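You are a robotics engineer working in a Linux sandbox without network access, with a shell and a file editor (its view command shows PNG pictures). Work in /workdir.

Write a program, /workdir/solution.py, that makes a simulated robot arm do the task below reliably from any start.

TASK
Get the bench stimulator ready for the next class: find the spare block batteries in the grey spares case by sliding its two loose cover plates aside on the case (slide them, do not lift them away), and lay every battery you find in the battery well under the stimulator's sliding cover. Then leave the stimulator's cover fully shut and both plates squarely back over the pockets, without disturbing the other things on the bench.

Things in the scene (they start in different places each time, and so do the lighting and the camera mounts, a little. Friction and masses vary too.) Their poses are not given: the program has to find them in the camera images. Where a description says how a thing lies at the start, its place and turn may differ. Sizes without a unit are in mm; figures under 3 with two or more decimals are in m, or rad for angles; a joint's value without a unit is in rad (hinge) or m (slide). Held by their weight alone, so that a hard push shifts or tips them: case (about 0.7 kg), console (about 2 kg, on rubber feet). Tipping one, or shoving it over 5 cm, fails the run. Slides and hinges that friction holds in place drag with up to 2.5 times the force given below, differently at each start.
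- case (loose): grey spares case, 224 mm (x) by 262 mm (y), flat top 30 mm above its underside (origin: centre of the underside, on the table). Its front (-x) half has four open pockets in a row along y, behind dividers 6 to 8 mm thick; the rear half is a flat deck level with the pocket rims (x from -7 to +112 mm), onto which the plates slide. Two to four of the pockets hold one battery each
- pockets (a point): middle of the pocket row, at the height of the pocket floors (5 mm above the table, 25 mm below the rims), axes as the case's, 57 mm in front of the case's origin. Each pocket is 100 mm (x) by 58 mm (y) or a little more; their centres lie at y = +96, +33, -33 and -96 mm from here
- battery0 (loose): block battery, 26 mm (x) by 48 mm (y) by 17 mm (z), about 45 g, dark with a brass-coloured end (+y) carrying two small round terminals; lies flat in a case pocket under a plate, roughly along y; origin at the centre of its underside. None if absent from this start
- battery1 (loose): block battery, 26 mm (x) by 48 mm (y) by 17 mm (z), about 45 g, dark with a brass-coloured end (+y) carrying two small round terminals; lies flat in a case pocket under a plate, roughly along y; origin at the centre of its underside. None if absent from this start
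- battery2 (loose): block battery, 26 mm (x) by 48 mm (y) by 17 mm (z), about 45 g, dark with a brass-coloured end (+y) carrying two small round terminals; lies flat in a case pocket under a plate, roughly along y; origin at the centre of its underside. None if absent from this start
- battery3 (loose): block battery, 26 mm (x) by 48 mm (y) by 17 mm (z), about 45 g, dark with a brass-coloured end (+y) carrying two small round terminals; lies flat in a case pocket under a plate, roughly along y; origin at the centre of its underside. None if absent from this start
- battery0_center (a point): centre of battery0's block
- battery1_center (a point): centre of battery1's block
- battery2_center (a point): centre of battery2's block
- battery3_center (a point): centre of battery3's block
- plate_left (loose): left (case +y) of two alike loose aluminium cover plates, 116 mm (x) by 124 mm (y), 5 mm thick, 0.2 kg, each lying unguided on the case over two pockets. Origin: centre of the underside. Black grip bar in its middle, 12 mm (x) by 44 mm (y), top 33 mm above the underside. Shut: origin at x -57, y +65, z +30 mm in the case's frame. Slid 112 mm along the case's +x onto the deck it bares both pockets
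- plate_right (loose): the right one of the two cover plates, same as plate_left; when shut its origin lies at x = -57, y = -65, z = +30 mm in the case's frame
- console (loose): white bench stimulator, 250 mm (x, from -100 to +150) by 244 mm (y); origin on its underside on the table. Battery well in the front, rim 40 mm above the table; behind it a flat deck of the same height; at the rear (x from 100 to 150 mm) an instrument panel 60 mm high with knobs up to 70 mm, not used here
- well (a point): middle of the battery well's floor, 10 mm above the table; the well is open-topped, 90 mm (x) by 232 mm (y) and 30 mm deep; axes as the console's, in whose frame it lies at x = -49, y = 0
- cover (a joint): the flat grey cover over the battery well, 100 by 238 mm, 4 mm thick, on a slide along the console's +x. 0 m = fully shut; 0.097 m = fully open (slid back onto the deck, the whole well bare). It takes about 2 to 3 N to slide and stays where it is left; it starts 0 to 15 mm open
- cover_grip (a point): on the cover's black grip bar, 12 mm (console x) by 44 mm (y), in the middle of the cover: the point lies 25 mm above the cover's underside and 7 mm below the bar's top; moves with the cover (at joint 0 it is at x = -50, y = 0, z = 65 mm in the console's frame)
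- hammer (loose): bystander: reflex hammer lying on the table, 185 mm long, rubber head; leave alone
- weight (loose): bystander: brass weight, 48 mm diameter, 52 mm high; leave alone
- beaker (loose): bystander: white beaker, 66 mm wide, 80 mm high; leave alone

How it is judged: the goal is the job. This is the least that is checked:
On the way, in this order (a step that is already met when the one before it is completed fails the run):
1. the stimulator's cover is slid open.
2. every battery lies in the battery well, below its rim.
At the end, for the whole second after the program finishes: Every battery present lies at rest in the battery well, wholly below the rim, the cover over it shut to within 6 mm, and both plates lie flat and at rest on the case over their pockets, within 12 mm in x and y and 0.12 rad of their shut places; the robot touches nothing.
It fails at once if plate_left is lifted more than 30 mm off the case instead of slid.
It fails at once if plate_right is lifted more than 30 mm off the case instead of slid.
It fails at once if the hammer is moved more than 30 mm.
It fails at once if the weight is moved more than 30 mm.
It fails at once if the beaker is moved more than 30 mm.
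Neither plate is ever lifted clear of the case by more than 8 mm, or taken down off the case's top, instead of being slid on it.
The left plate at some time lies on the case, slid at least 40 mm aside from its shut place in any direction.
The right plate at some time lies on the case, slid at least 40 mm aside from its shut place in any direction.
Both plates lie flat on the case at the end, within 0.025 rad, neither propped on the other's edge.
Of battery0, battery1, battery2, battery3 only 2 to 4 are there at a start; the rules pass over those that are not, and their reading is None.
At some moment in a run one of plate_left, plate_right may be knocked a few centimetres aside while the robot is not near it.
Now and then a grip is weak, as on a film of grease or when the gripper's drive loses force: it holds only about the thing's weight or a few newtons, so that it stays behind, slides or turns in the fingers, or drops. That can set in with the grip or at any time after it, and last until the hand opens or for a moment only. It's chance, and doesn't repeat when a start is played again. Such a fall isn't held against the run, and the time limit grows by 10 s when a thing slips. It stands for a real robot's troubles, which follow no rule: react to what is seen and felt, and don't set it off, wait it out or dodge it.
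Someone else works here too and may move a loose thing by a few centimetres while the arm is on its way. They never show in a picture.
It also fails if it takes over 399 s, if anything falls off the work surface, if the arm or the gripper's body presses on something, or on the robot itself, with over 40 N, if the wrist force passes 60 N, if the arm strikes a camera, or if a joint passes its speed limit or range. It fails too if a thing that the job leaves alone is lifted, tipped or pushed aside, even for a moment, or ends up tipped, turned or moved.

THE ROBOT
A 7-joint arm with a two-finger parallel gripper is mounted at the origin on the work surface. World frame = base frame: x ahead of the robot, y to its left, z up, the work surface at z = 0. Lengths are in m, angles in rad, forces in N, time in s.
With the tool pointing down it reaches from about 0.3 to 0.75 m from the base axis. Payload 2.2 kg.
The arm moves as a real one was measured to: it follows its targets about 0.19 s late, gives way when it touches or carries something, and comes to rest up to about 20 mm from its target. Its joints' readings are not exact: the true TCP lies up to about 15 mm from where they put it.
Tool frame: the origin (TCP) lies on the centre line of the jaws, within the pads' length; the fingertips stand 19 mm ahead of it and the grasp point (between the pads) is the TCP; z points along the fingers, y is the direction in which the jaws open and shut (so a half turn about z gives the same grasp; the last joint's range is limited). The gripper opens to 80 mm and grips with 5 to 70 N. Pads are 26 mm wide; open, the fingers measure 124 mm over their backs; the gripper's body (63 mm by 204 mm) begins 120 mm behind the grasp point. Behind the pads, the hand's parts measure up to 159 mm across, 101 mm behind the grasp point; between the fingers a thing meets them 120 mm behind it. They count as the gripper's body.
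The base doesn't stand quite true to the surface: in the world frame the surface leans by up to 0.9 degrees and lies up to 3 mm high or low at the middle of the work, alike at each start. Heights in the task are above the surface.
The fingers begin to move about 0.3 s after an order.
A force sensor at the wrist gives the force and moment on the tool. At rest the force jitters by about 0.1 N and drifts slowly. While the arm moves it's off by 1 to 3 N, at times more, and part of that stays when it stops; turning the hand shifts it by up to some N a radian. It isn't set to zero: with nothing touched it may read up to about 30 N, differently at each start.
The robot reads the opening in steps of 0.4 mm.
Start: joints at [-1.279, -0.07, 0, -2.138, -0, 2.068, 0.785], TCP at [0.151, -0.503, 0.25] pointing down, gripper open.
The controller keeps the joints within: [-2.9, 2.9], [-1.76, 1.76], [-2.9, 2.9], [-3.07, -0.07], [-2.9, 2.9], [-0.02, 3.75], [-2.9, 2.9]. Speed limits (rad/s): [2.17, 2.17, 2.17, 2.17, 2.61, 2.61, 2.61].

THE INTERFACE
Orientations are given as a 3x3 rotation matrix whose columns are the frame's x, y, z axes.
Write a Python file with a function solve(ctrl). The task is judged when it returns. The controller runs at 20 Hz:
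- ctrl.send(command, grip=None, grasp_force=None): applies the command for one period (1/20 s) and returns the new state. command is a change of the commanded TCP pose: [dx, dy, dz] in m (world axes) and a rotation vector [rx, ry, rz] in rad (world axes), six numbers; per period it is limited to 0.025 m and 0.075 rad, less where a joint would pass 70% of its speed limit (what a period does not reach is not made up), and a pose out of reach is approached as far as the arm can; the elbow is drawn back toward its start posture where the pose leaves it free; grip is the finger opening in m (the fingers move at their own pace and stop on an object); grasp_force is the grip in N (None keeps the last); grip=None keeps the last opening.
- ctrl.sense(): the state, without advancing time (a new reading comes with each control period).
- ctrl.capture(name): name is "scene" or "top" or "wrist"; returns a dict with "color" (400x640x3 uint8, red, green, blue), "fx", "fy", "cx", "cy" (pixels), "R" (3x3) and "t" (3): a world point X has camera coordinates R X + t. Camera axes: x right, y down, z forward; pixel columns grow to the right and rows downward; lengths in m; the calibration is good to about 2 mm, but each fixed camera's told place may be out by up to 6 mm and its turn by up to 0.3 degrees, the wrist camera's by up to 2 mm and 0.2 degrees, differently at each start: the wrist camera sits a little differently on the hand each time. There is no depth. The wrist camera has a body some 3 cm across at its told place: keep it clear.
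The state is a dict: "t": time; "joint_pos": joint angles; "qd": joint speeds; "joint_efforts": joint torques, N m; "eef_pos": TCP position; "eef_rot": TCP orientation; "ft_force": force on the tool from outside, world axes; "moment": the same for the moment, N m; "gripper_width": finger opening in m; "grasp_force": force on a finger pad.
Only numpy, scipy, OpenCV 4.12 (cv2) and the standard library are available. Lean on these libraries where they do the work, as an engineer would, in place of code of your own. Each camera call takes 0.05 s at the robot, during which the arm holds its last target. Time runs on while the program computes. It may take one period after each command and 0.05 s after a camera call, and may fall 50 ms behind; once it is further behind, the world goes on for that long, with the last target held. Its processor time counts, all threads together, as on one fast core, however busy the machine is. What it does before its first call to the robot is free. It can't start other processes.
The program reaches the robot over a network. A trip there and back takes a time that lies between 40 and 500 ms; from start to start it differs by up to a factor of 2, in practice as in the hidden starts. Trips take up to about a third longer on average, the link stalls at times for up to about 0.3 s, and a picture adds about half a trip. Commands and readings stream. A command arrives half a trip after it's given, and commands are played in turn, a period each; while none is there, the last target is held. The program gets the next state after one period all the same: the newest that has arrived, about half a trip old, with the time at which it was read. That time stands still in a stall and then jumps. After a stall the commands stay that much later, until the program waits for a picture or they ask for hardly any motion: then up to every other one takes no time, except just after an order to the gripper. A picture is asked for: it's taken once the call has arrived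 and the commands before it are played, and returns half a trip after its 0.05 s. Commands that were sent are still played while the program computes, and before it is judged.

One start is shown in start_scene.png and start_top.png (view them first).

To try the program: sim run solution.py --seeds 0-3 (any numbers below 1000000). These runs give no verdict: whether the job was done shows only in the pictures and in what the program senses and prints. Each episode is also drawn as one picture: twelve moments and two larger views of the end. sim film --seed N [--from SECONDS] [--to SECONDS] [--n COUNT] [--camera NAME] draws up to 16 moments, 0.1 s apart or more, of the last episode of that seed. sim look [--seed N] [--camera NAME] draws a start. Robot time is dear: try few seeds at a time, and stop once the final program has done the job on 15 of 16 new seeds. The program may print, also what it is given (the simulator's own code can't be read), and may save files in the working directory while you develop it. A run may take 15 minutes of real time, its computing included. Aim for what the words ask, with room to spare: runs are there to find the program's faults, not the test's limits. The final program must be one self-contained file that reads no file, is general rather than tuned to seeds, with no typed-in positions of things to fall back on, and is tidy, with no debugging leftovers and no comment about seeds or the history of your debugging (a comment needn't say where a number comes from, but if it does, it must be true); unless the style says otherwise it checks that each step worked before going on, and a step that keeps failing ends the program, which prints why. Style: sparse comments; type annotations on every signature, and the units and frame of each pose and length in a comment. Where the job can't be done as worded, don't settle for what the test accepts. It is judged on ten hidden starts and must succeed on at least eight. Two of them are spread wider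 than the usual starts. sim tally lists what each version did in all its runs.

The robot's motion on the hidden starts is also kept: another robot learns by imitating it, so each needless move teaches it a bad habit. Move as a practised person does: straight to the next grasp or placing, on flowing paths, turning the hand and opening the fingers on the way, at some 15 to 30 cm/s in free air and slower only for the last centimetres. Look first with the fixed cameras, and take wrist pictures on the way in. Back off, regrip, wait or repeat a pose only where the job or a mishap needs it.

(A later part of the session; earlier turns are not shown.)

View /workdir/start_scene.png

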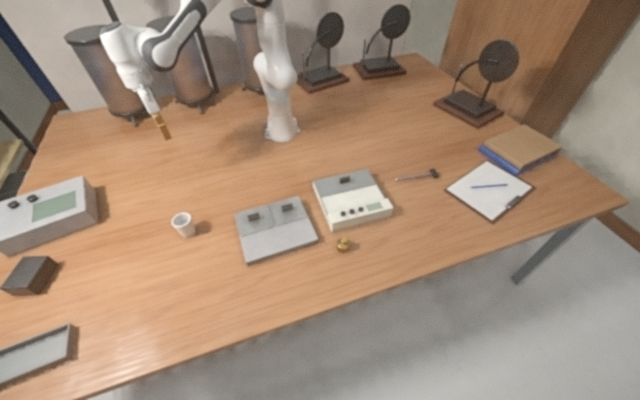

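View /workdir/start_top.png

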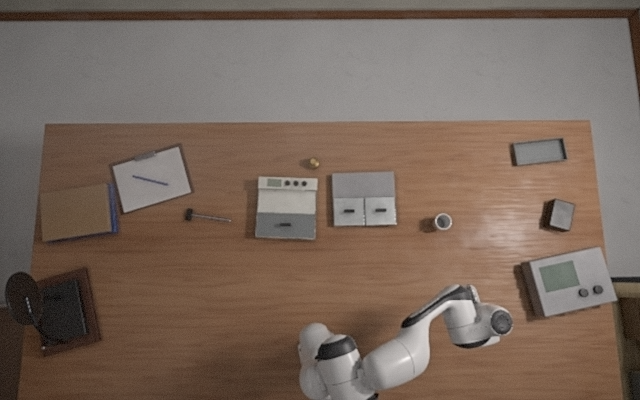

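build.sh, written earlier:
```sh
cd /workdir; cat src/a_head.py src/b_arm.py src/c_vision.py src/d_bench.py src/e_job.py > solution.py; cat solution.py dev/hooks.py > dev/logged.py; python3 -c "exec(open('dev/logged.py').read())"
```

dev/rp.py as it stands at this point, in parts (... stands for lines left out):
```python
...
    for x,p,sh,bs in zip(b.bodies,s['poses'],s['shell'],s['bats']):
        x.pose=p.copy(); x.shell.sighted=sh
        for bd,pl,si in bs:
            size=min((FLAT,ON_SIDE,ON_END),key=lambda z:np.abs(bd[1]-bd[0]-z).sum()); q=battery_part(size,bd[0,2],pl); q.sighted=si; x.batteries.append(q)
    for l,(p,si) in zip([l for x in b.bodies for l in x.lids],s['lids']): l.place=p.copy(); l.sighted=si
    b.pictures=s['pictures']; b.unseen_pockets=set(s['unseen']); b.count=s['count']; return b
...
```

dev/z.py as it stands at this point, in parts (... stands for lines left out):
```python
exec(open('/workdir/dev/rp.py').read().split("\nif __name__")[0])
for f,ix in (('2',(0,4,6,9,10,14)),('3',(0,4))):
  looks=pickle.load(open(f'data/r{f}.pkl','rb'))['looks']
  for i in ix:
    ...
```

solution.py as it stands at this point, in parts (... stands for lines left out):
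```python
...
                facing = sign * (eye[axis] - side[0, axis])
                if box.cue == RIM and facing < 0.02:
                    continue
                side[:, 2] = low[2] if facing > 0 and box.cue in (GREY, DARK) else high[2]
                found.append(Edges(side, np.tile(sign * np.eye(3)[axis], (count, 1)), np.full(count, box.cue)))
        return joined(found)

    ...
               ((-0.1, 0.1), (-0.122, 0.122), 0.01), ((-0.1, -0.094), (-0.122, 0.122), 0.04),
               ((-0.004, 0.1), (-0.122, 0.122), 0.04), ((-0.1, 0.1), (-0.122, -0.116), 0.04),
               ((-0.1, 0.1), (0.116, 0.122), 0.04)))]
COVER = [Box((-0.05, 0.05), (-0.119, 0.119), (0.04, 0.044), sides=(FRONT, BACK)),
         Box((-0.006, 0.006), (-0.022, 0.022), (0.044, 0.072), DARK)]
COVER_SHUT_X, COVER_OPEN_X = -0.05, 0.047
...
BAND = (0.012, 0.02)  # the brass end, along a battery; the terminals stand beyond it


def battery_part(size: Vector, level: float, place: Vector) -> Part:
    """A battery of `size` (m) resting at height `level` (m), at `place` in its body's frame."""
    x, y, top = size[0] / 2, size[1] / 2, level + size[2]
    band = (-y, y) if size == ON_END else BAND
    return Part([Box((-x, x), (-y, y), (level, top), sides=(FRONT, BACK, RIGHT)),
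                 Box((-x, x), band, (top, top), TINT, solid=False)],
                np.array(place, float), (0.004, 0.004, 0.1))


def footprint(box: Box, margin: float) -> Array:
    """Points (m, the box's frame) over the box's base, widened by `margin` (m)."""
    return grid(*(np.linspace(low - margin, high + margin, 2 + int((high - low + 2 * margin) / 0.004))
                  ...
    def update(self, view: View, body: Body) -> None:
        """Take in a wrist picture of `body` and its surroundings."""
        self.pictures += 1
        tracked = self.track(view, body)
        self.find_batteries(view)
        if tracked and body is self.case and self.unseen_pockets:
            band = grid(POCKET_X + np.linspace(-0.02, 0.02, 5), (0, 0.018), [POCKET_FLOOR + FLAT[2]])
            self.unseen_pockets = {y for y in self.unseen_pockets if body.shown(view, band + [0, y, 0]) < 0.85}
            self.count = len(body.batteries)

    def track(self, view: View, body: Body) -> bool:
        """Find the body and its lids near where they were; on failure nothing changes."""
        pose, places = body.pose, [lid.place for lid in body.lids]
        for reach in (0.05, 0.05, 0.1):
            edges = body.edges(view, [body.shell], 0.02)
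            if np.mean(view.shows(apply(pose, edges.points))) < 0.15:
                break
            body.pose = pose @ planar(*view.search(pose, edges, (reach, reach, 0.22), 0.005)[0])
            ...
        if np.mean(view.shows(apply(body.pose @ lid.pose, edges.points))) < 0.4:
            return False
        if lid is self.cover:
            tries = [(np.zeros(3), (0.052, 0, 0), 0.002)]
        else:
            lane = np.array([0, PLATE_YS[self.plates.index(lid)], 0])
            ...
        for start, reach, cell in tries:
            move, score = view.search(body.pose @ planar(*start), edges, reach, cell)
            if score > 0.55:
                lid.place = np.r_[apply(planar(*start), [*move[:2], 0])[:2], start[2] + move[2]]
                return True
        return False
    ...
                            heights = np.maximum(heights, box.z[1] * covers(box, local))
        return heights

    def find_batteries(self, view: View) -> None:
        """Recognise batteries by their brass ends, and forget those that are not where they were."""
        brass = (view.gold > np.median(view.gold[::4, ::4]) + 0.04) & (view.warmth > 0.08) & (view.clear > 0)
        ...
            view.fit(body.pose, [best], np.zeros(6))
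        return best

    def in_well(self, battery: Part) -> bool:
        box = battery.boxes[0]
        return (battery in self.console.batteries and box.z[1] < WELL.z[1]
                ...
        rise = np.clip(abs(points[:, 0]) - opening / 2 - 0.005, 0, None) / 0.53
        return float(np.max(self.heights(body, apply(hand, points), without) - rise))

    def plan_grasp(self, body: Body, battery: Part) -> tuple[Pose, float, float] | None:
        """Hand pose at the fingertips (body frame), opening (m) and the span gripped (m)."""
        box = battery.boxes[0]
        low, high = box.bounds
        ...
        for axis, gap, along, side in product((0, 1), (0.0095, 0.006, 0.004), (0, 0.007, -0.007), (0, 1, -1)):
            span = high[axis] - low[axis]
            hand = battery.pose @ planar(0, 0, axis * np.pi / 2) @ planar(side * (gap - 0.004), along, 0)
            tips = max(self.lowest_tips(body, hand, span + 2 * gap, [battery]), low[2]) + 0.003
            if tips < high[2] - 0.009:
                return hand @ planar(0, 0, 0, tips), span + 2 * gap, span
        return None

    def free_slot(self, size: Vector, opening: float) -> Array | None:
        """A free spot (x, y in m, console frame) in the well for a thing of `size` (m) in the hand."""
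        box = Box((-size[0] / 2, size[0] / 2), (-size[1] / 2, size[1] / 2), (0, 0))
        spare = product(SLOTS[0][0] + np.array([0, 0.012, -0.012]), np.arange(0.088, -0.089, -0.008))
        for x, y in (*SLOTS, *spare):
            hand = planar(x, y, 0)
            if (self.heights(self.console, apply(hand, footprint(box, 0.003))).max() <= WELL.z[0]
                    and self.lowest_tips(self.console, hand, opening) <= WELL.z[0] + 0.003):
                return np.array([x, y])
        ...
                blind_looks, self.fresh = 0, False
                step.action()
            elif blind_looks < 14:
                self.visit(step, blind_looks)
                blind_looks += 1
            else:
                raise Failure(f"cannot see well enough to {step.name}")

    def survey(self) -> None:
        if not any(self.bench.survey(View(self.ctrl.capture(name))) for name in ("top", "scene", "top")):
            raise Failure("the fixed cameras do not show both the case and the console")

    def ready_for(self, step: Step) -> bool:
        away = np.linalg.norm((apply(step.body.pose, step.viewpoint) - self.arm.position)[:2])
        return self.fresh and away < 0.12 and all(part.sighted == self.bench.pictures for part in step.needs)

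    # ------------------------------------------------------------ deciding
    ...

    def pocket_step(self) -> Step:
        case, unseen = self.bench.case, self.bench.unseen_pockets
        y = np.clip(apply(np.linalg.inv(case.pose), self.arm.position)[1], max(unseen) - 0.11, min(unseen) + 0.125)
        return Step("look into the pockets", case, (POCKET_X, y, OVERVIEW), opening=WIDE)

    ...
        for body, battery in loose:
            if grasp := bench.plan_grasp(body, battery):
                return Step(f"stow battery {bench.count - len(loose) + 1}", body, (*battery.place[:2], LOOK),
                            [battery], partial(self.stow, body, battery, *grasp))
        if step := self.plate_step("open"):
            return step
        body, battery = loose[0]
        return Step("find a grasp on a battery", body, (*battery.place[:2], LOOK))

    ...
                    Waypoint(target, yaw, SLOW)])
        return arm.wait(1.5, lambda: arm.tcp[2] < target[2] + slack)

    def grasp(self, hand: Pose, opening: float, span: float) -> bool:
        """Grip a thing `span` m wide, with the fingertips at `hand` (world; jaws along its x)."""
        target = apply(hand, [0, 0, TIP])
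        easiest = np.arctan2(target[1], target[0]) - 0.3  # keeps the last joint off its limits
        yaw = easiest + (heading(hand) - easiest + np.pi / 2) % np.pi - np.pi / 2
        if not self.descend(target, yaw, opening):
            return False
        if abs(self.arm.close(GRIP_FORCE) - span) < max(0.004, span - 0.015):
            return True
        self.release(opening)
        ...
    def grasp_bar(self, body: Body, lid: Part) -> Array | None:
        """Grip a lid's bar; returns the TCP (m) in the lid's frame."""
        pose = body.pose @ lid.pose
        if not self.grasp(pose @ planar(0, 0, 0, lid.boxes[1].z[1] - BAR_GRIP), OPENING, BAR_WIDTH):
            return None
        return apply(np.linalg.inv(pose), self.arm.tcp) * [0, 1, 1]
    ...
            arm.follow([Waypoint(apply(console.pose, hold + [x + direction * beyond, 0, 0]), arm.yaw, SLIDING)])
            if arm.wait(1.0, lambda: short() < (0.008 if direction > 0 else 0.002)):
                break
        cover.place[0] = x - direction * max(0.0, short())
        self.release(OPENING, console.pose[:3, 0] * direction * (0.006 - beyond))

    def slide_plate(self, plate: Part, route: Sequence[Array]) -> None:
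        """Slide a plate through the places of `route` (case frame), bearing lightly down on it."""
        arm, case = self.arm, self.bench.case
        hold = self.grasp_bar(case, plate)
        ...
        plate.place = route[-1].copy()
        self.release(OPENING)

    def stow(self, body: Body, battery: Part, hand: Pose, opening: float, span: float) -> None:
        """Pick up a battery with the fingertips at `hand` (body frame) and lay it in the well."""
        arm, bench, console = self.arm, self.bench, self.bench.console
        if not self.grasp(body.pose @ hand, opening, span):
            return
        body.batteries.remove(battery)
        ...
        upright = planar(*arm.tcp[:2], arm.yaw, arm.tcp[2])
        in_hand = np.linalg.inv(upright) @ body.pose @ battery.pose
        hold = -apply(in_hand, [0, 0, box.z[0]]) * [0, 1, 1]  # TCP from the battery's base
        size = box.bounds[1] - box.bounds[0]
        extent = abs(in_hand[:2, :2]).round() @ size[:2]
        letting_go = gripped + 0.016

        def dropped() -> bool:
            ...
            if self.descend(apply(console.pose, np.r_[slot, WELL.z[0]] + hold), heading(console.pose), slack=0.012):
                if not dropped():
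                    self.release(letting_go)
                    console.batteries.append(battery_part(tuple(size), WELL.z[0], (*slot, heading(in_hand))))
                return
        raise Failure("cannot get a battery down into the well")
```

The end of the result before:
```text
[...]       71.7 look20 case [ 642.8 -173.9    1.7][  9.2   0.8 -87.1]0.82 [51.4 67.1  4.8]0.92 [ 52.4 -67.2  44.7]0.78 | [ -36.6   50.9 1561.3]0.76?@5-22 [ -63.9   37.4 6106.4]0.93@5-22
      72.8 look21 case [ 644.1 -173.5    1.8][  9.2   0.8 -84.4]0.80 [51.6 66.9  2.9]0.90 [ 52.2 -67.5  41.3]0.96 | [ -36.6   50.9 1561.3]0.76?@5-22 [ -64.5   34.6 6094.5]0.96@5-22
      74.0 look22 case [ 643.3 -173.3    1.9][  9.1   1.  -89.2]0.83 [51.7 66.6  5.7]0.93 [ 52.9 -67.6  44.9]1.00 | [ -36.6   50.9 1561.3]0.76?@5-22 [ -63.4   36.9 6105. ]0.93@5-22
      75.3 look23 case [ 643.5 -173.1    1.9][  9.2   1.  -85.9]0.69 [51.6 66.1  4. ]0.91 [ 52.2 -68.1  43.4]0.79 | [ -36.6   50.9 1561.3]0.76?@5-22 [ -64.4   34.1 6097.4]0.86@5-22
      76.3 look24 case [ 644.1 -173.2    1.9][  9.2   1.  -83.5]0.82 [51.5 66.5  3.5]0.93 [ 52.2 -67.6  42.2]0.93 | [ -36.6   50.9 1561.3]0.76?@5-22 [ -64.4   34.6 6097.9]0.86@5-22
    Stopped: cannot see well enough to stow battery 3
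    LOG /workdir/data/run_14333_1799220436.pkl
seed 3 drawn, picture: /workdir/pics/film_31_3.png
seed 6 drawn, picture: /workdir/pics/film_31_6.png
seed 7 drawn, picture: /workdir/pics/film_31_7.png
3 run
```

```bash
cd /workdir; export OMP_NUM_THREADS=1; python3 dev/rp.py 3:4,5,6,7,9,13 6:6 7:3,4,7,8,9 | cut -c1-220
```

View /workdir/pics/w.png

```text
3 4 0.18 case [ 542.6 -295.2   -2. ][ 9.5 -0.  23.9]0.79 [54.2 67.2 -2.1]0.97 [ 54.3 -63.4  16.7]1.00 | [-47.7  37.5 173.2]0.96@5-22 [ -55.1  -28.8 6061.6]0.93@5-22 [-52.9 -95.3  61. ]1.00@5-22 [ -53.2  100.4 6102.9]0.89
3 5 0.04 console [562.1 278.6   4.5][   9.2    0.2 -103.3]0.96 [42.6  0.   0. ]0.00? |
3 6 0.12 case [ 539.5 -296.1   -2.1][ 9.5  0.1 -9. ]0.86 [ 53.6  82.9 -11. ]1.00 [ 54.3 -63.4  16.7]0.00? | [-52.9 -95.3  61. ]0.00?@5-22 [ -53.7   97.1 6092.3]0.96@5-22 [-45.   35.3 154.5]0.93@5-22
3 7 0.06 console [562.1 280.1   4.6][   9.2    0.2 -105.6]1.00 [48.4  0.   0. ]0.90 | [-50.3  77.9  10. ]0.93@10-27
3 9 0.06 console [562.2 279.9   4.5][   9.2    0.2 -104.2]1.00 [48.5  0.   0. ]0.90 | [-50.3  77.9  10. ]0.00?@10-27 [-51.6 -29.1   8. ]0.89@10-27
3 13 0.08 console [562.2 280.    4.9][   9.2    0.2 -103.2]1.00 [47.2  0.   0. ]0.93 | [ -51.3  -86.7 6284.5]0.00?@10-27 [-49.9  78.7   7.5]0.82@10-27 [-50.2  19.6   6.8]0.89@10-27 [  -50.2     6.4 -3160.3]0.96@10-27
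6 6 0.06 console [ 515.7 -219.9    0.9][  9.3   0.2 -54.2]1.00 [39.7  0.   0. ]0.77 | [-52.4  84.9  13.3]0.89@10-27
7 3 0.13 case [ 642.  -174.4   -0.1][  9.4   0.4 -84.5]0.75 [54.  66.   4.8]0.94 [ 53.7 -64.3  16. ]1.00 | [ -62.9   37.3 6096.9]0.96@5-22 [ -50.8   96.6 6163.5]0.92@5-22 [-56.8 -29.5  42.8]0.93@5-22 [ -56.5  -95.  6091.
7 4 0.04 console [581.5 277.9   4.3][  9.1  -0.9 100.5]0.99 [41.3  0.   0. ]0.00? |
7 7 0.06 console [581.1 279.4   4.5][ 9.1 -1.  96.2]1.00 [48.9  0.   0. ]0.87 | [-50.6  78.4   8. ]1.00@10-27
7 8 0.12 case [ 643.6 -172.1    0.3][  9.5   0.4 -84.8]0.90 [17.4 54.4 64.2]0.88 [ 52.8 -67.9  42.6]0.97 | [ -53.8   97.  -126.5]0.77@5-31 [ -63.    36.2 6117.7]0.95@5-22
7 9 0.10 case [ 643.6 -174.2    0.4][  9.5   0.4 -81. ]0.88 [52.2 66.6  3.1]1.00 [ 52.8 -67.9  42.6]0.00? | [ -63.    36.2 6117.7]0.00?@5-22 [ -51.6   99.5 6162. ]0.92@5-22 [ -36.6   50.9 1561.3]0.76@5-22
```

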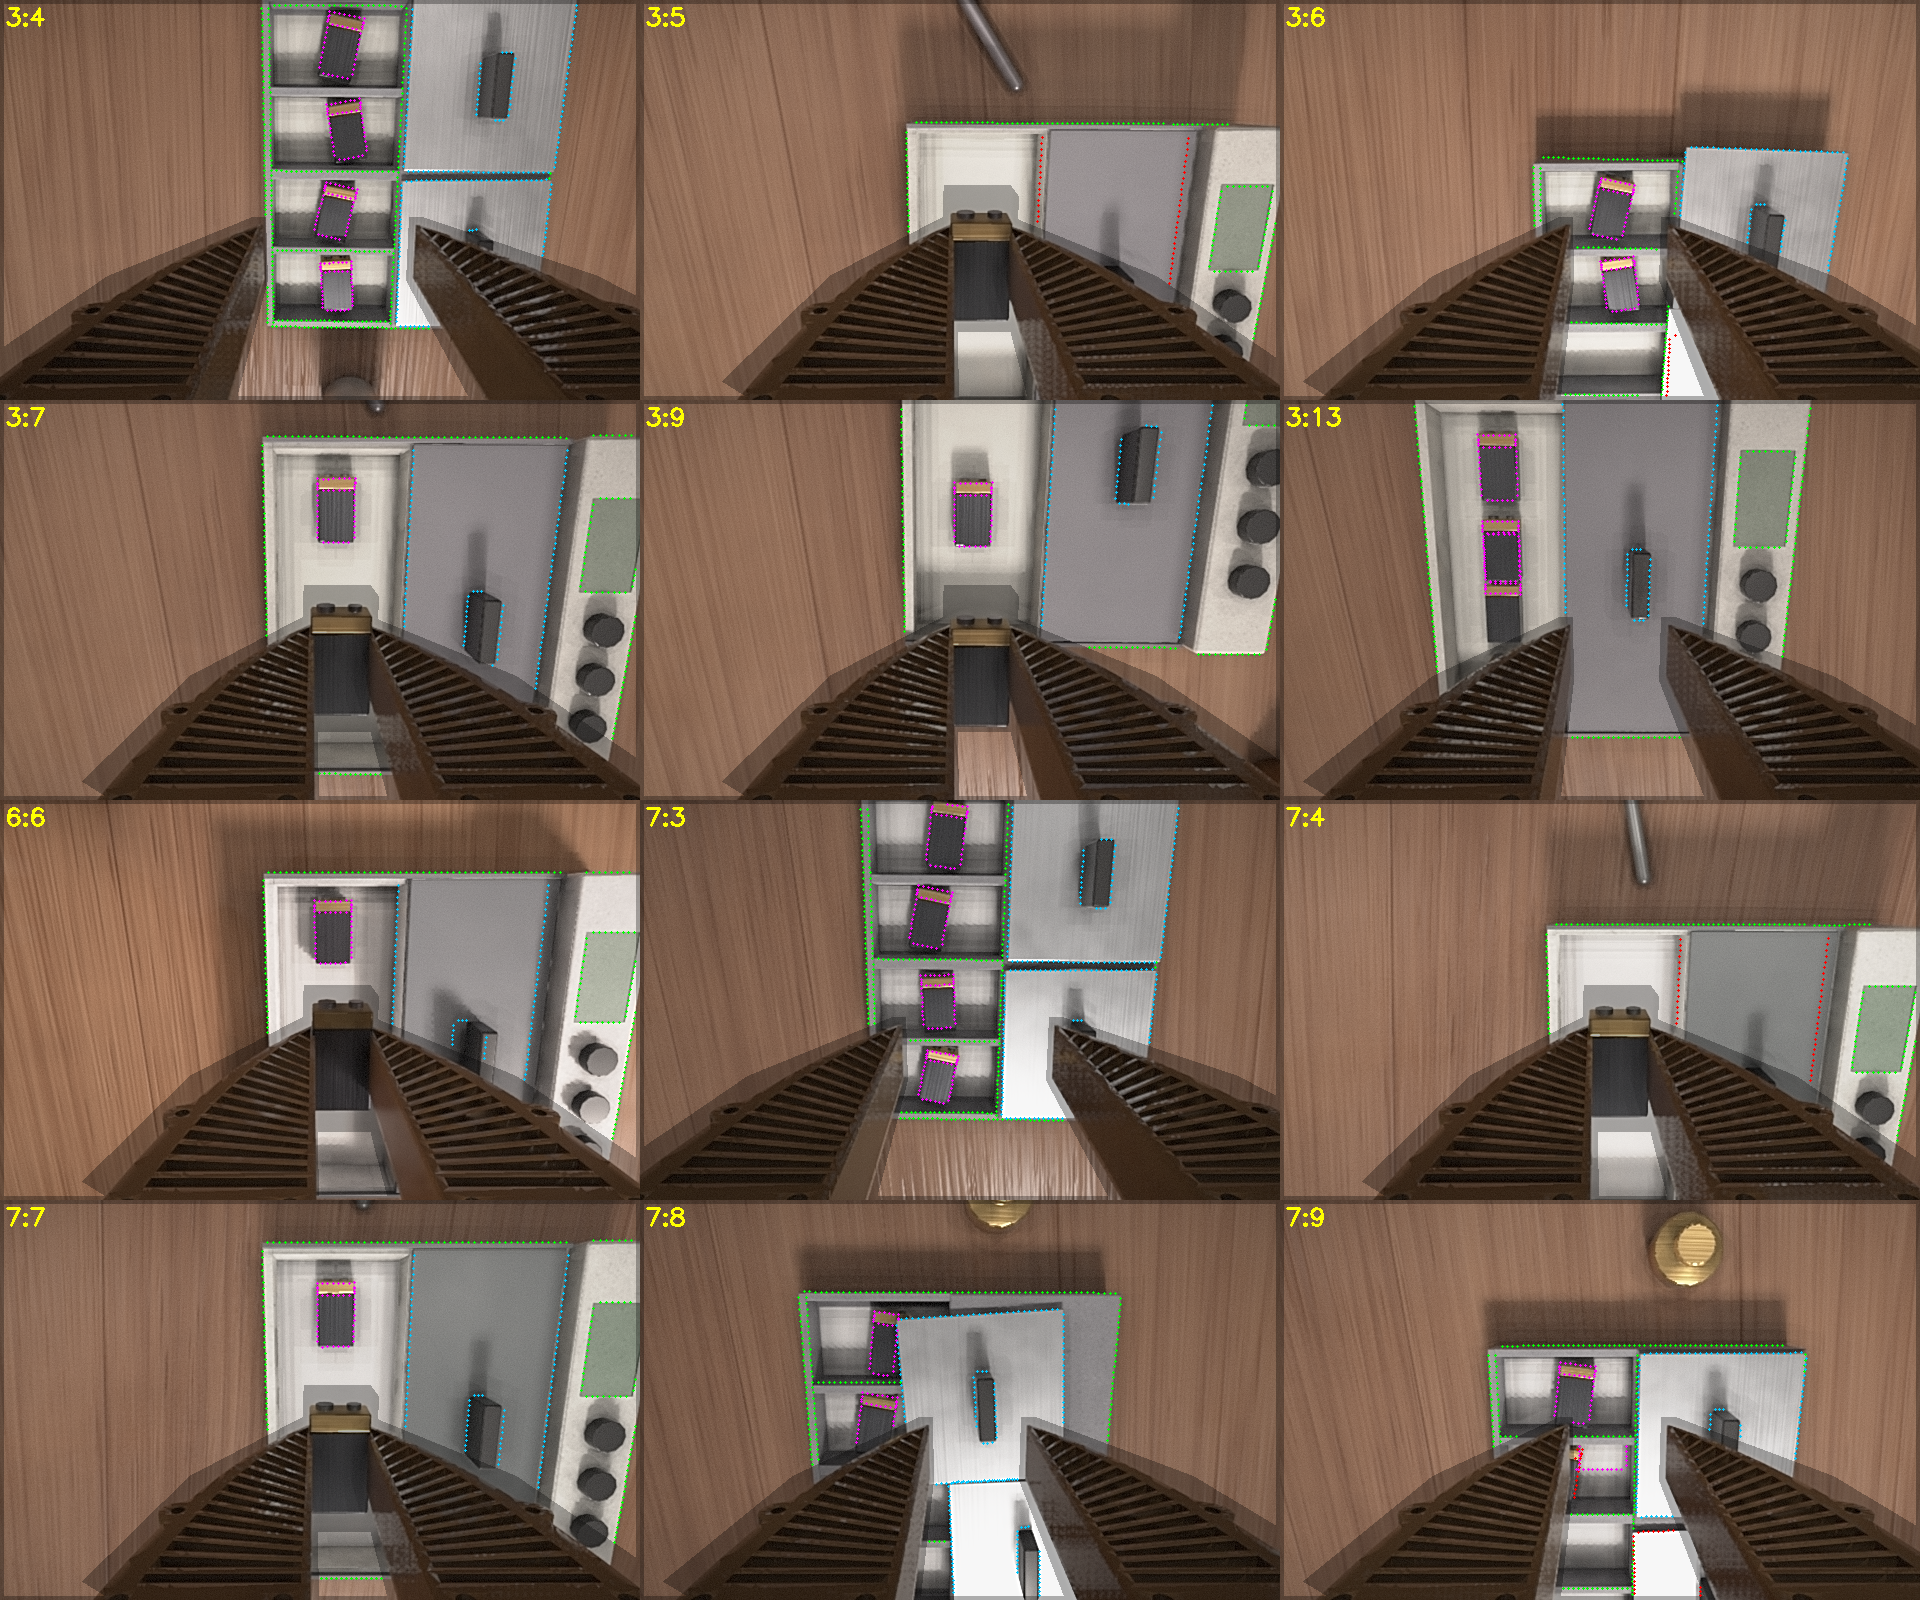

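```bash
cd /workdir; python3 - <<'E'
exec(open('dev/ed.py').read())
sub(V,'''                side[:, 2] = low[2] if facing > 0 and box.cue in (GREY, DARK) else high[2]
''','''                # A face in view moves the edge down: all of a dark face, half of a grey one,
                # which takes on the wood's colour toward its foot.
                down = {DARK: 1.0, GREY: 0.5}.get(box.cue, 0.0) if facing > 0 else 0.0
                side[:, 2] = high[2] - down * (high[2] - low[2])
''')
sub(B,"(0.04, 0.044), sides=(FRONT, BACK)),","(0.04, 0.044), DARK, (BACK,)),")
sub(B,'''    band = (-y, y) if size == ON_END else BAND
    return Part([Box((-x, x), (-y, y), (level, top), sides=(FRONT, BACK, RIGHT)),
                 Box((-x, x), band, (top, top), TINT, solid=False)],
''','''    band, sides = ((-y, y), SIDES) if size == ON_END else (BAND, (FRONT, BACK, RIGHT))
    return Part([Box((-x, x), (-y, y), (level, top), ANY, sides), Box((-x, x), band, (top, top), TINT, sides, False)],
''')
between(B,"        tracked = self.track","    def track",'''        tracked = self.track(view, body)
        brass = (view.gold > np.median(view.gold[::4, ::4]) + 0.04) & (view.warmth > 0.08) & (view.clear > 0)
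        self.find_batteries(view, brass.astype(np.uint8))
        if tracked and body is self.case and self.unseen_pockets:
            for y in list(self.unseen_pockets):
                ends = grid(POCKET_X + np.linspace(-0.02, 0.02, 9), y + np.linspace(0.009, 0.021, 5), [0.022])
                empty = (body.shown(view, ends) > 0.85
                         and not view.read(brass.astype(np.uint8), view.project(apply(body.pose, ends))[None]).any())
                if empty or any(abs(battery.place[1] - y) < 0.02 for battery in body.batteries):
                    self.unseen_pockets.remove(y)
            self.count = len(body.batteries)

''')
sub(B,"tries = [(np.zeros(3), (0.052, 0, 0), 0.002)]","tries = [(lid.place, (0.016, 0, 0), 0.002), (np.array([-0.001, 0, 0]), (0.05, 0, 0), 0.002)]")
between(B,"    def find_batteries","    def in_well",'''    def find_batteries(self, view: View, brass: Array) -> None:
        """Recognise batteries by their brass ends, and forget those that are not where they were."""
        count, labels, stats, _ = cv2.connectedComponentsWithStats(brass)
        cut_off = set(labels[cv2.erode(view.clear, np.ones((3, 3), np.uint8)) == 0])
        found = []
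        for label in range(1, count):
            if 50 <= stats[label, cv2.CC_STAT_AREA] <= 1500 and label not in cut_off:
                pixels = np.argwhere(labels == label)[:, ::-1]
                body = min(self.bodies, key=lambda b: np.abs(view.unproject(pixels[:1], b.pose, 0.03)).max())
                if battery := self.recognise(view, body, pixels):
                    found.append((self.expects(body, battery), body, battery))
        for body in self.bodies:
            for old in list(body.batteries):
                band = old.boxes[1]
                if (any(np.linalg.norm(other.where(new) - body.where(old)) < SAME_SPOT for _, other, new in found)
                        or body.shown(view, apply(old.pose, footprint(band, 0.003) + [0, 0, band.z[1]])) == 1):
                    body.batteries.remove(old)
        for expected, body, battery in sorted(found, key=lambda it: not it[0]):
            box = battery.boxes[0]
            missing = sum(len(b.batteries) for b in self.bodies) < self.count
            under = self.heights(body, apply(battery.pose, footprint(box, -0.005)), body.fixtures).max()
            if under > box.z[0] + 0.01 and not expected:  # it lies on another battery
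                if not missing:
                    continue
                battery = battery_part(battery_size(battery), under, battery.place)
            if expected or missing or box.z[0] in (POCKET_FLOOR, WELL.z[0]):
                battery.sighted = self.pictures
                body.batteries.append(battery)

    def expects(self, body: Body, battery: Part) -> bool:
        return any(np.linalg.norm(other.where(old) - body.where(battery)) < SAME_SPOT
                   for other in self.bodies for old in other.batteries)

    def recognise(self, view: View, body: Body, pixels: Array) -> Part | None:
        """The battery, if any, whose brass end these pixels show."""
        _, axes = np.linalg.eigh(np.cov(view.unproject(pixels, body.pose, 0.03).T))
        across = float(np.arctan(axes[1, 1] / (axes[0, 1] + 1e-9)))
        best, best_score = None, 0.6
        for size, spread in ((FLAT, 0.25), (ON_SIDE, 0.5), (ON_END, 0.25)):
            for yaw in (across, across + np.pi):
                battery = self.rest(view, body, pixels, size, yaw)
                if battery is None:
                    continue
                pose = body.pose @ battery.pose
                edges = view.edges(pose, battery.boxes, 0.005)
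                move, score = view.search(pose, edges, (0.003, 0.006, spread), 0.0015)
                battery.place = moved(battery.place, move)
                score += 0.12 * self.expects(body, battery) + 0.05 * (yaw == across)
                if score > best_score:
                    best, best_score = battery, score
            if best_score > 0.8:
                break
        if best:
            view.fit(body.pose, [best], np.zeros(6))
        return best

    def rest(self, view: View, body: Body, pixels: Array, size: Vector, yaw: float) -> Part | None:
        """A battery with its brass end on the pixels' line of sight, as low as it can lie."""
        batteries = [battery for b in self.bodies for battery in b.batteries]
        for level in LEVELS:
            battery = battery_part(size, level, (0, 0, yaw))
            band = battery.boxes[1].bounds.mean(0)
            battery.place[:2] = view.unproject(pixels, body.pose, band[2]).mean(0) - apply(battery.pose, band)[:2]
            under = self.heights(body, apply(battery.pose, footprint(battery.boxes[0], -0.006)), batteries)
            if abs(under.max() - level) < 0.002:
                return battery
        return None

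''')
sub(B,"\n\n\ndef battery_part",'''
LEVELS = (0, POCKET_FLOOR, WELL.z[0], 0.03, 0.035, 0.04, 0.044, 0.06)  # what a battery can lie on
SAME_SPOT = 0.016


def battery_part''')
sub(B,"def footprint(",'''def battery_size(battery: Part) -> tuple[float, float, float]:
    low, high = battery.boxes[0].bounds
    return min((FLAT, ON_SIDE, ON_END), key=lambda size: np.abs(high - low - size).sum())


def moved(place: Array, move: Array) -> Array:
    """A place after a move (m, m, rad) in its own frame."""
    return np.r_[apply(planar(*place), [*move[:2], 0])[:2], place[2] + move[2]]


def footprint(''')
sub(B,"lid.place = np.r_[apply(planar(*start), [*move[:2], 0])[:2], start[2] + move[2]]","lid.place = moved(start, move)")
between(B,"        spare = product","            hand = planar(x, y, 0)",'''        nudges = ((0, 0), (0, -0.002), (0, 0.002), (0, -0.004), (0, 0.004), (-0.005, 0), (-0.005, -0.004))
        in_row = [np.add(slot, nudge) for slot in SLOTS for nudge in nudges]
        anywhere = product(SLOTS[0][0] + np.array([0, 0.006, -0.006]), np.arange(0.088, -0.089, -0.004))
        for x, y in (*in_row, *anywhere):
''')
sub(B,"footprint(box, 0.003))).max() <= WELL.z[0]","footprint(box, 0.0039))).max() <= WELL.z[0]")
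sub(B,"    def plan_grasp(self, body: Body, battery: Part) -> tuple[Pose, float, float] | None:\n        \"\"\"Hand pose at the fingertips (body frame), opening (m) and the span gripped (m).\"\"\"",
      "    def plan_grasp(self, body: Body, battery: Part) -> tuple[Pose, float] | None:\n        \"\"\"The hand's pose at the fingertips (body frame) and its opening (m).\"\"\"")
sub(B,"span + 2 * gap, span\n","span + 2 * gap\n")
sub(B,"[battery]), low[2]) + 0.003","[battery]), low[2] - 0.008) + 0.003")
sub(J,"away < 0.12","away < 0.14")
sub(J,"max(unseen) - 0.11, min(unseen) + 0.125)","max(unseen) - 0.08, min(unseen) + 0.125)")
sub(J,'''partial(self.stow, body, battery, *grasp))
        if step := self.plate_step("open"):
            return step
''','''partial(self.stow, body, battery, *grasp))
            if body is bench.case and (step := self.plate_step("open")):
                return step
''')
sub(J,'''    def grasp(self, hand: Pose, opening: float, span: float) -> bool:
        """Grip a thing `span` m wide, with the fingertips at `hand` (world; jaws along its x)."""''','''    def grasp(self, hand: Pose, opening: float, widths: tuple[float, float]) -> bool:
        """Grip with the fingertips at `hand` (world; jaws along its x), expecting a width (m) in a range."""''')
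sub(J,"if abs(self.arm.close(GRIP_FORCE) - span) < max(0.004, span - 0.015):","if widths[0] < self.arm.close(GRIP_FORCE) < widths[1]:")
sub(J,"OPENING, BAR_WIDTH):","OPENING, (0.008, 0.016)):")
sub(J,"hand: Pose, opening: float, span: float) -> None:","hand: Pose, opening: float) -> None:")
sub(J,"self.grasp(body.pose @ hand, opening, span):","self.grasp(body.pose @ hand, opening, (0.013, 0.055)):")
sub(J,"size = box.bounds[1] - box.bounds[0]","size = battery_size(battery)")
sub(J,"battery_part(tuple(size),","battery_part(size,")
sub(J,"gripped + 0.016","gripped + 0.014")
sub(J,'''                break
        cover.place[0] = x - direction * max(0.0, short())
''','''                cover.place[0] = x
                break
        else:
            cover.place[0] = x - direction * short()
''')
sub(J,'''                self.visit(step, blind_looks)
                blind_looks += 1
''','''                self.visit(step, blind_looks)
                blind_looks += 1
                if blind_looks % 4 == 0:  # a battery that cannot be seen again is not there
                    step.body.batteries = [battery for battery in step.body.batteries
                                           if battery not in step.needs or battery.sighted == self.bench.pictures]
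''')
E
bash dev/build.sh; export OMP_NUM_THREADS=1; python3 dev/rp.py 3 6 7:0,1,2,3,4,5,6,7,8,9,10,11 | sed 's/\[ *9\.[0-9] *-*[0-9]\.[0-9]* */[/' | cut -c1-250
cat > dev/z.py <<'E'
exec(open('/workdir/dev/rp.py').read().split("\nif __name__")[0])
for s,true in ((1,7.3),(2,5.9),(3,12.3),(4,3.4),(5,7.8),(6,14.1),(7,11.8)):
  out=[]
  for cam in ('top','scene'):
    v=View(pickle.load(open(f'data/start{s:03d}.pkl','rb'))[cam]); b=Bench(); ok=b.survey(v); c=b.console
    v.fit(c.pose,c.fixtures,(.01,.01,0,0,0,.05)); out.append((ok,round(b.cover.place[0]*1e3+50-true,1),round(b.cover.match,2)))
  print(s,out)
E
python3 dev/z.py
```

```text
3 0 0.08 console [561.7 279.8   4.6][-102.8]1.00 [-37.8   0.    0. ]0.92 |
3 1 0.09 case [ 544.2 -292.9   -1.9][22.3]1.00 [-59.3  64.2  -3.2]1.00 [-55.9 -65.8  -2. ]0.94 |
3 2 0.14 case [ 543.4 -295.2   -2. ][34. ]0.74 [54.4 67.3 -3.6]0.92 [-55.8 -63.1 -17.7]1.00 | [-47.3  35.5 150. ]1.00@5-22
3 3 0.24 case [ 542.1 -295.7   -2.1][24.5]0.71 [54.3 67.6  3.1]0.97 [ 54.3 -63.1  14.2]1.00 | [-47.   34.9 153.9]1.00@5-22 [ -54.7  -28.3 -229.7]0.88@5-22 [-52.5 -94.8  78.8]1.00@5-22
3 4 0.28 case [ 542.6 -295.2   -2. ][23.9]0.79 [54.2 67.2 -2.1]0.97 [ 54.3 -63.4  16.7]1.00 | [-47.2  34.6 177.3]1.00@5-22 [ -55.6  -32.4 -192.8]1.00@5-22 [-52.8 -95.1  56.4]1.00@5-22 [ -53.6   97.9 -186.5]0.96@5-22
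3 5 0.08 console [562.  279.5   4.5][-105.7]0.99 [42.6  0.   0. ]0.00? |
3 6 0.19 case [ 546.4 -292.1   -2. ][55.4]0.64 [ 51.7  75.7 -75.7]0.98 [ 54.3 -63.4  16.7]0.00? | [-52.9 -95.3  61. ]0.00?@5-22 [ -54.5   96.8 -254.8]1.00@5-22 [-49.8  33.4  91.5]0.83@5-22
3 7 0.11 console [562.1 280.1   4.6][-105.5]1.00 [42.6  0.   0. ]0.00? | [-50.3  77.9   9.6]1.00@10-27
3 8 0.17 case [ 543.2 -293.7   -2.1][26.1]0.60 [ 53.1  78.7 -41.1]1.00 [ 54.3 -63.4  16.7]0.00? | [-46.8  33.3 175.4]0.96@5-22 [-52.8 -96.4  51. ]1.00@5-22
3 9 0.11 console [562.2 279.9   4.6][-104.1]1.00 [48.4  0.   0. ]0.00? | [-50.3  77.9  10. ]0.00?@10-27 [-51.6 -29.1   8.5]0.96@10-27
3 10 0.18 case [ 543.7 -295.1   -1.8][24.5]0.86 [ 53.1  78.7 -41.1]0.00? [ 44.4 -43.6 -32.9]0.97 | [-53.2 -95.1  59.1]0.96@5-22
3 11 0.07 console [562.  280.    4.6][-105.3]1.00 [48.5  0.   0. ]0.00? | [-51.6 -29.1   8. ]0.00?@10-27 [-49. -84.  -0.]0.00?@10-27 [-50.3  77.8  -4.1]0.96@10-27
3 12 0.09 console [562.8 280.1   4.6][-102.4]1.00 [48.4  0.   0. ]0.00? | [-50.3  77.9  -7.4]0.00?@10-27 [-50.5  19.5   1.9]1.00@10-27 [-51.5 -28.3   2.7]0.96@10-27 [-51.3 -89.1   2.7]1.00@10-27
3 13 0.10 console [562.2 280.    4.8][-103.8]1.00 [48.7  0.   0. ]0.00? | [ -51.3  -86.7 6284.5]0.00?@10-27 [-50.   78.6   9.4]0.96@10-27 [-50.2  19.7   6.6]0.92@10-27 [-51.2 -28.6 -16. ]1.00@10-27
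3 14 0.10 case [ 542.7 -293.9   -1.5][17.5]0.68 [ 52.4  79.4 -28.9]0.96 [ 45.2 -44.6 -27.1]0.95 |
3 15 0.07 case [ 541.9 -293.4   -1.4][24.6]0.78 [ 52.7  78.1 -41.5]0.88 [-57. -65.   0.]0.00? |
3 16 0.08 case [ 544.2 -297.3   -1.4][22. ]0.90 [-57.2  65.5  -0.9]0.79 [-56.7 -65.1  -8.4]0.88 |
6 0 0.08 console [ 514.6 -220.3    1. ][-52.9]1.00 [-43.   0.   0.]0.00? |
6 1 0.12 case [484.6 285.5   5.1][-39.4]0.97 [-58.5  64.9 -15.6]0.97 [-52.7 -63.7 -12.6]0.91 |
6 2 0.13 case [485.3 286.6   4.9][-41.4]0.88 [-59.   63.4 -11.9]0.98 [ 53. -65.   0.]0.00? | [-59.6 -96.   -9.9]1.00@5-22
6 3 0.15 case [488.5 285.4   5. ][-42.9]0.79 [51.2 64.6  2.1]0.98 [ 53. -65.   0.]0.00? | [-62.  -95.2   5.3]0.90@5-22 [-66.9  96.9  62.8]0.96@5-22 [-68.3  33.2 103.9]1.00@5-22
6 4 0.06 console [ 515.8 -218.     0.9][-53.6]0.81 [42.9  0.   0. ]0.00? |
6 5 0.12 case [486.2 285.5   4.8][-31. ]0.66 [51.2 65.   2.4]0.00? [ 51.1 -66.1  -6.7]0.96 | [-68.3  33.6 104.2]0.00?@5-22 [-61.  -93.4 -31. ]0.88@5-22
6 6 0.09 console [ 515.7 -219.9    0.9][-54.2]1.00 [42.9  0.   0. ]0.00? | [-52.4  84.7  12.6]1.00@10-27
7 0 0.07 console [580.5 279.4   4.5][98. ]1.00 [-38.5   0.    0. ]0.95 |
7 1 0.12 case [ 644.7 -172.5    0.1][-83.2]1.00 [-56.7  64.3  -4. ]0.97 [-56.7 -66.   17.3]0.95 |
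7 2 0.15 case [ 643.2 -174.3   -0. ][-73.7]0.67 [54.  66.  -2.4]0.92 [-56.6 -64.3   7.2]0.97 | [ -63.5   35.9 -192.6]0.96@5-22
7 3 0.23 case [ 642.  -174.4   -0.1][-84.5]0.75 [54.  66.   4.8]0.94 [ 53.7 -64.3  16. ]1.00 | [ -63.3   34.4 -190.1]1.00@5-22 [-56.3 -33.1  45.7]0.92@5-22 [ -56.5  -95.1 -191.6]0.96@5-22
7 4 0.07 console [581.3 278.9   4.4][97.8]1.00 [41.3  0.   0. ]0.00? |
7 5 0.23 case [ 644.4 -173.4   -0. ][-82. ]0.78 [16.8 55.6 64.1]1.00 [ 53.7 -64.3  16. ]0.00? | [ -56.5  -95.  6091.2]0.00?@5-22 [-55.5  97.8 -29. ]0.58@5-22 [ -64.4   34.8 -151.3]0.92@5-22
7 6 0.10 case [ 643.3 -174.     0.1][-84.5]0.70 [16.8 54.7 61. ]0.00? [ 52.5 -67.2  36.7]0.93 | [ -55.5   97.2 6258.1]0.00?@5-22 [ -63.9   34.3 6134.2]0.00?@5-22 [ -57.   -94.6 -209.1]1.00@5-22
7 7 0.10 console [581.1 279.5   4.5][96.1]1.00 [41.3  0.   0. ]0.00? | [-50.6  78.5   8.3]1.00@10-27
7 8 0.19 case [ 643.6 -172.1    0.3][-84.8]0.90 [17.4 54.4 64.2]0.88 [ 52.8 -67.9  42.6]0.97 | [ -54.3   95.8 -190.2]0.62@5-22 [ -63.7   33.3 -193.3]1.00@5-22
7 9 0.14 case [ 644.  -173.8    0.3][-73.9]0.86 [52.3 65.9 -4. ]1.00 [ 52.8 -67.9  42.6]0.00? | [ -63.    36.2 6117.7]0.00?@5-22 [ -51.5   96.7 -133.8]0.95@5-22
7 10 0.10 console [581.  279.4   4.5][95.4]1.00 [47.1  0.   0. ]0.51? | [-50.6  78.4   8. ]0.00?@10-27 [-51.4 -29.   -7.2]0.96@10-27
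7 11 0.14 case [ 645.4 -172.8    0.4][-86.9]0.62 [50.8 66.7  7.4]0.92 [ 52.8 -67.9  42.6]0.00? | [ -36.6   50.9 1561.3]0.00?@5-22 [ -65.3   36.1 -172.6]0.79@5-22
1 [(True, np.float64(0.7), 1.0), (True, np.float64(3.9), 0.8)]
2 [(True, np.float64(-0.8), 1.0), (True, np.float64(2.0), 0.88)]
3 [(True, np.float64(-2.2), 1.0), (True, np.float64(0.8), 0.82)]
4 [(True, np.float64(-0.8), 1.0), (True, np.float64(1.4), 1.0)]
5 [(True, np.float64(-0.4), 1.0), (True, np.float64(3.4), 0.84)]
6 [(True, np.float64(-3.2), 0.94), (True, np.float64(-0.4), 0.94)]
7 [(True, np.float64(-2.2), 1.0), (True, np.float64(1.3), 0.76)]
```

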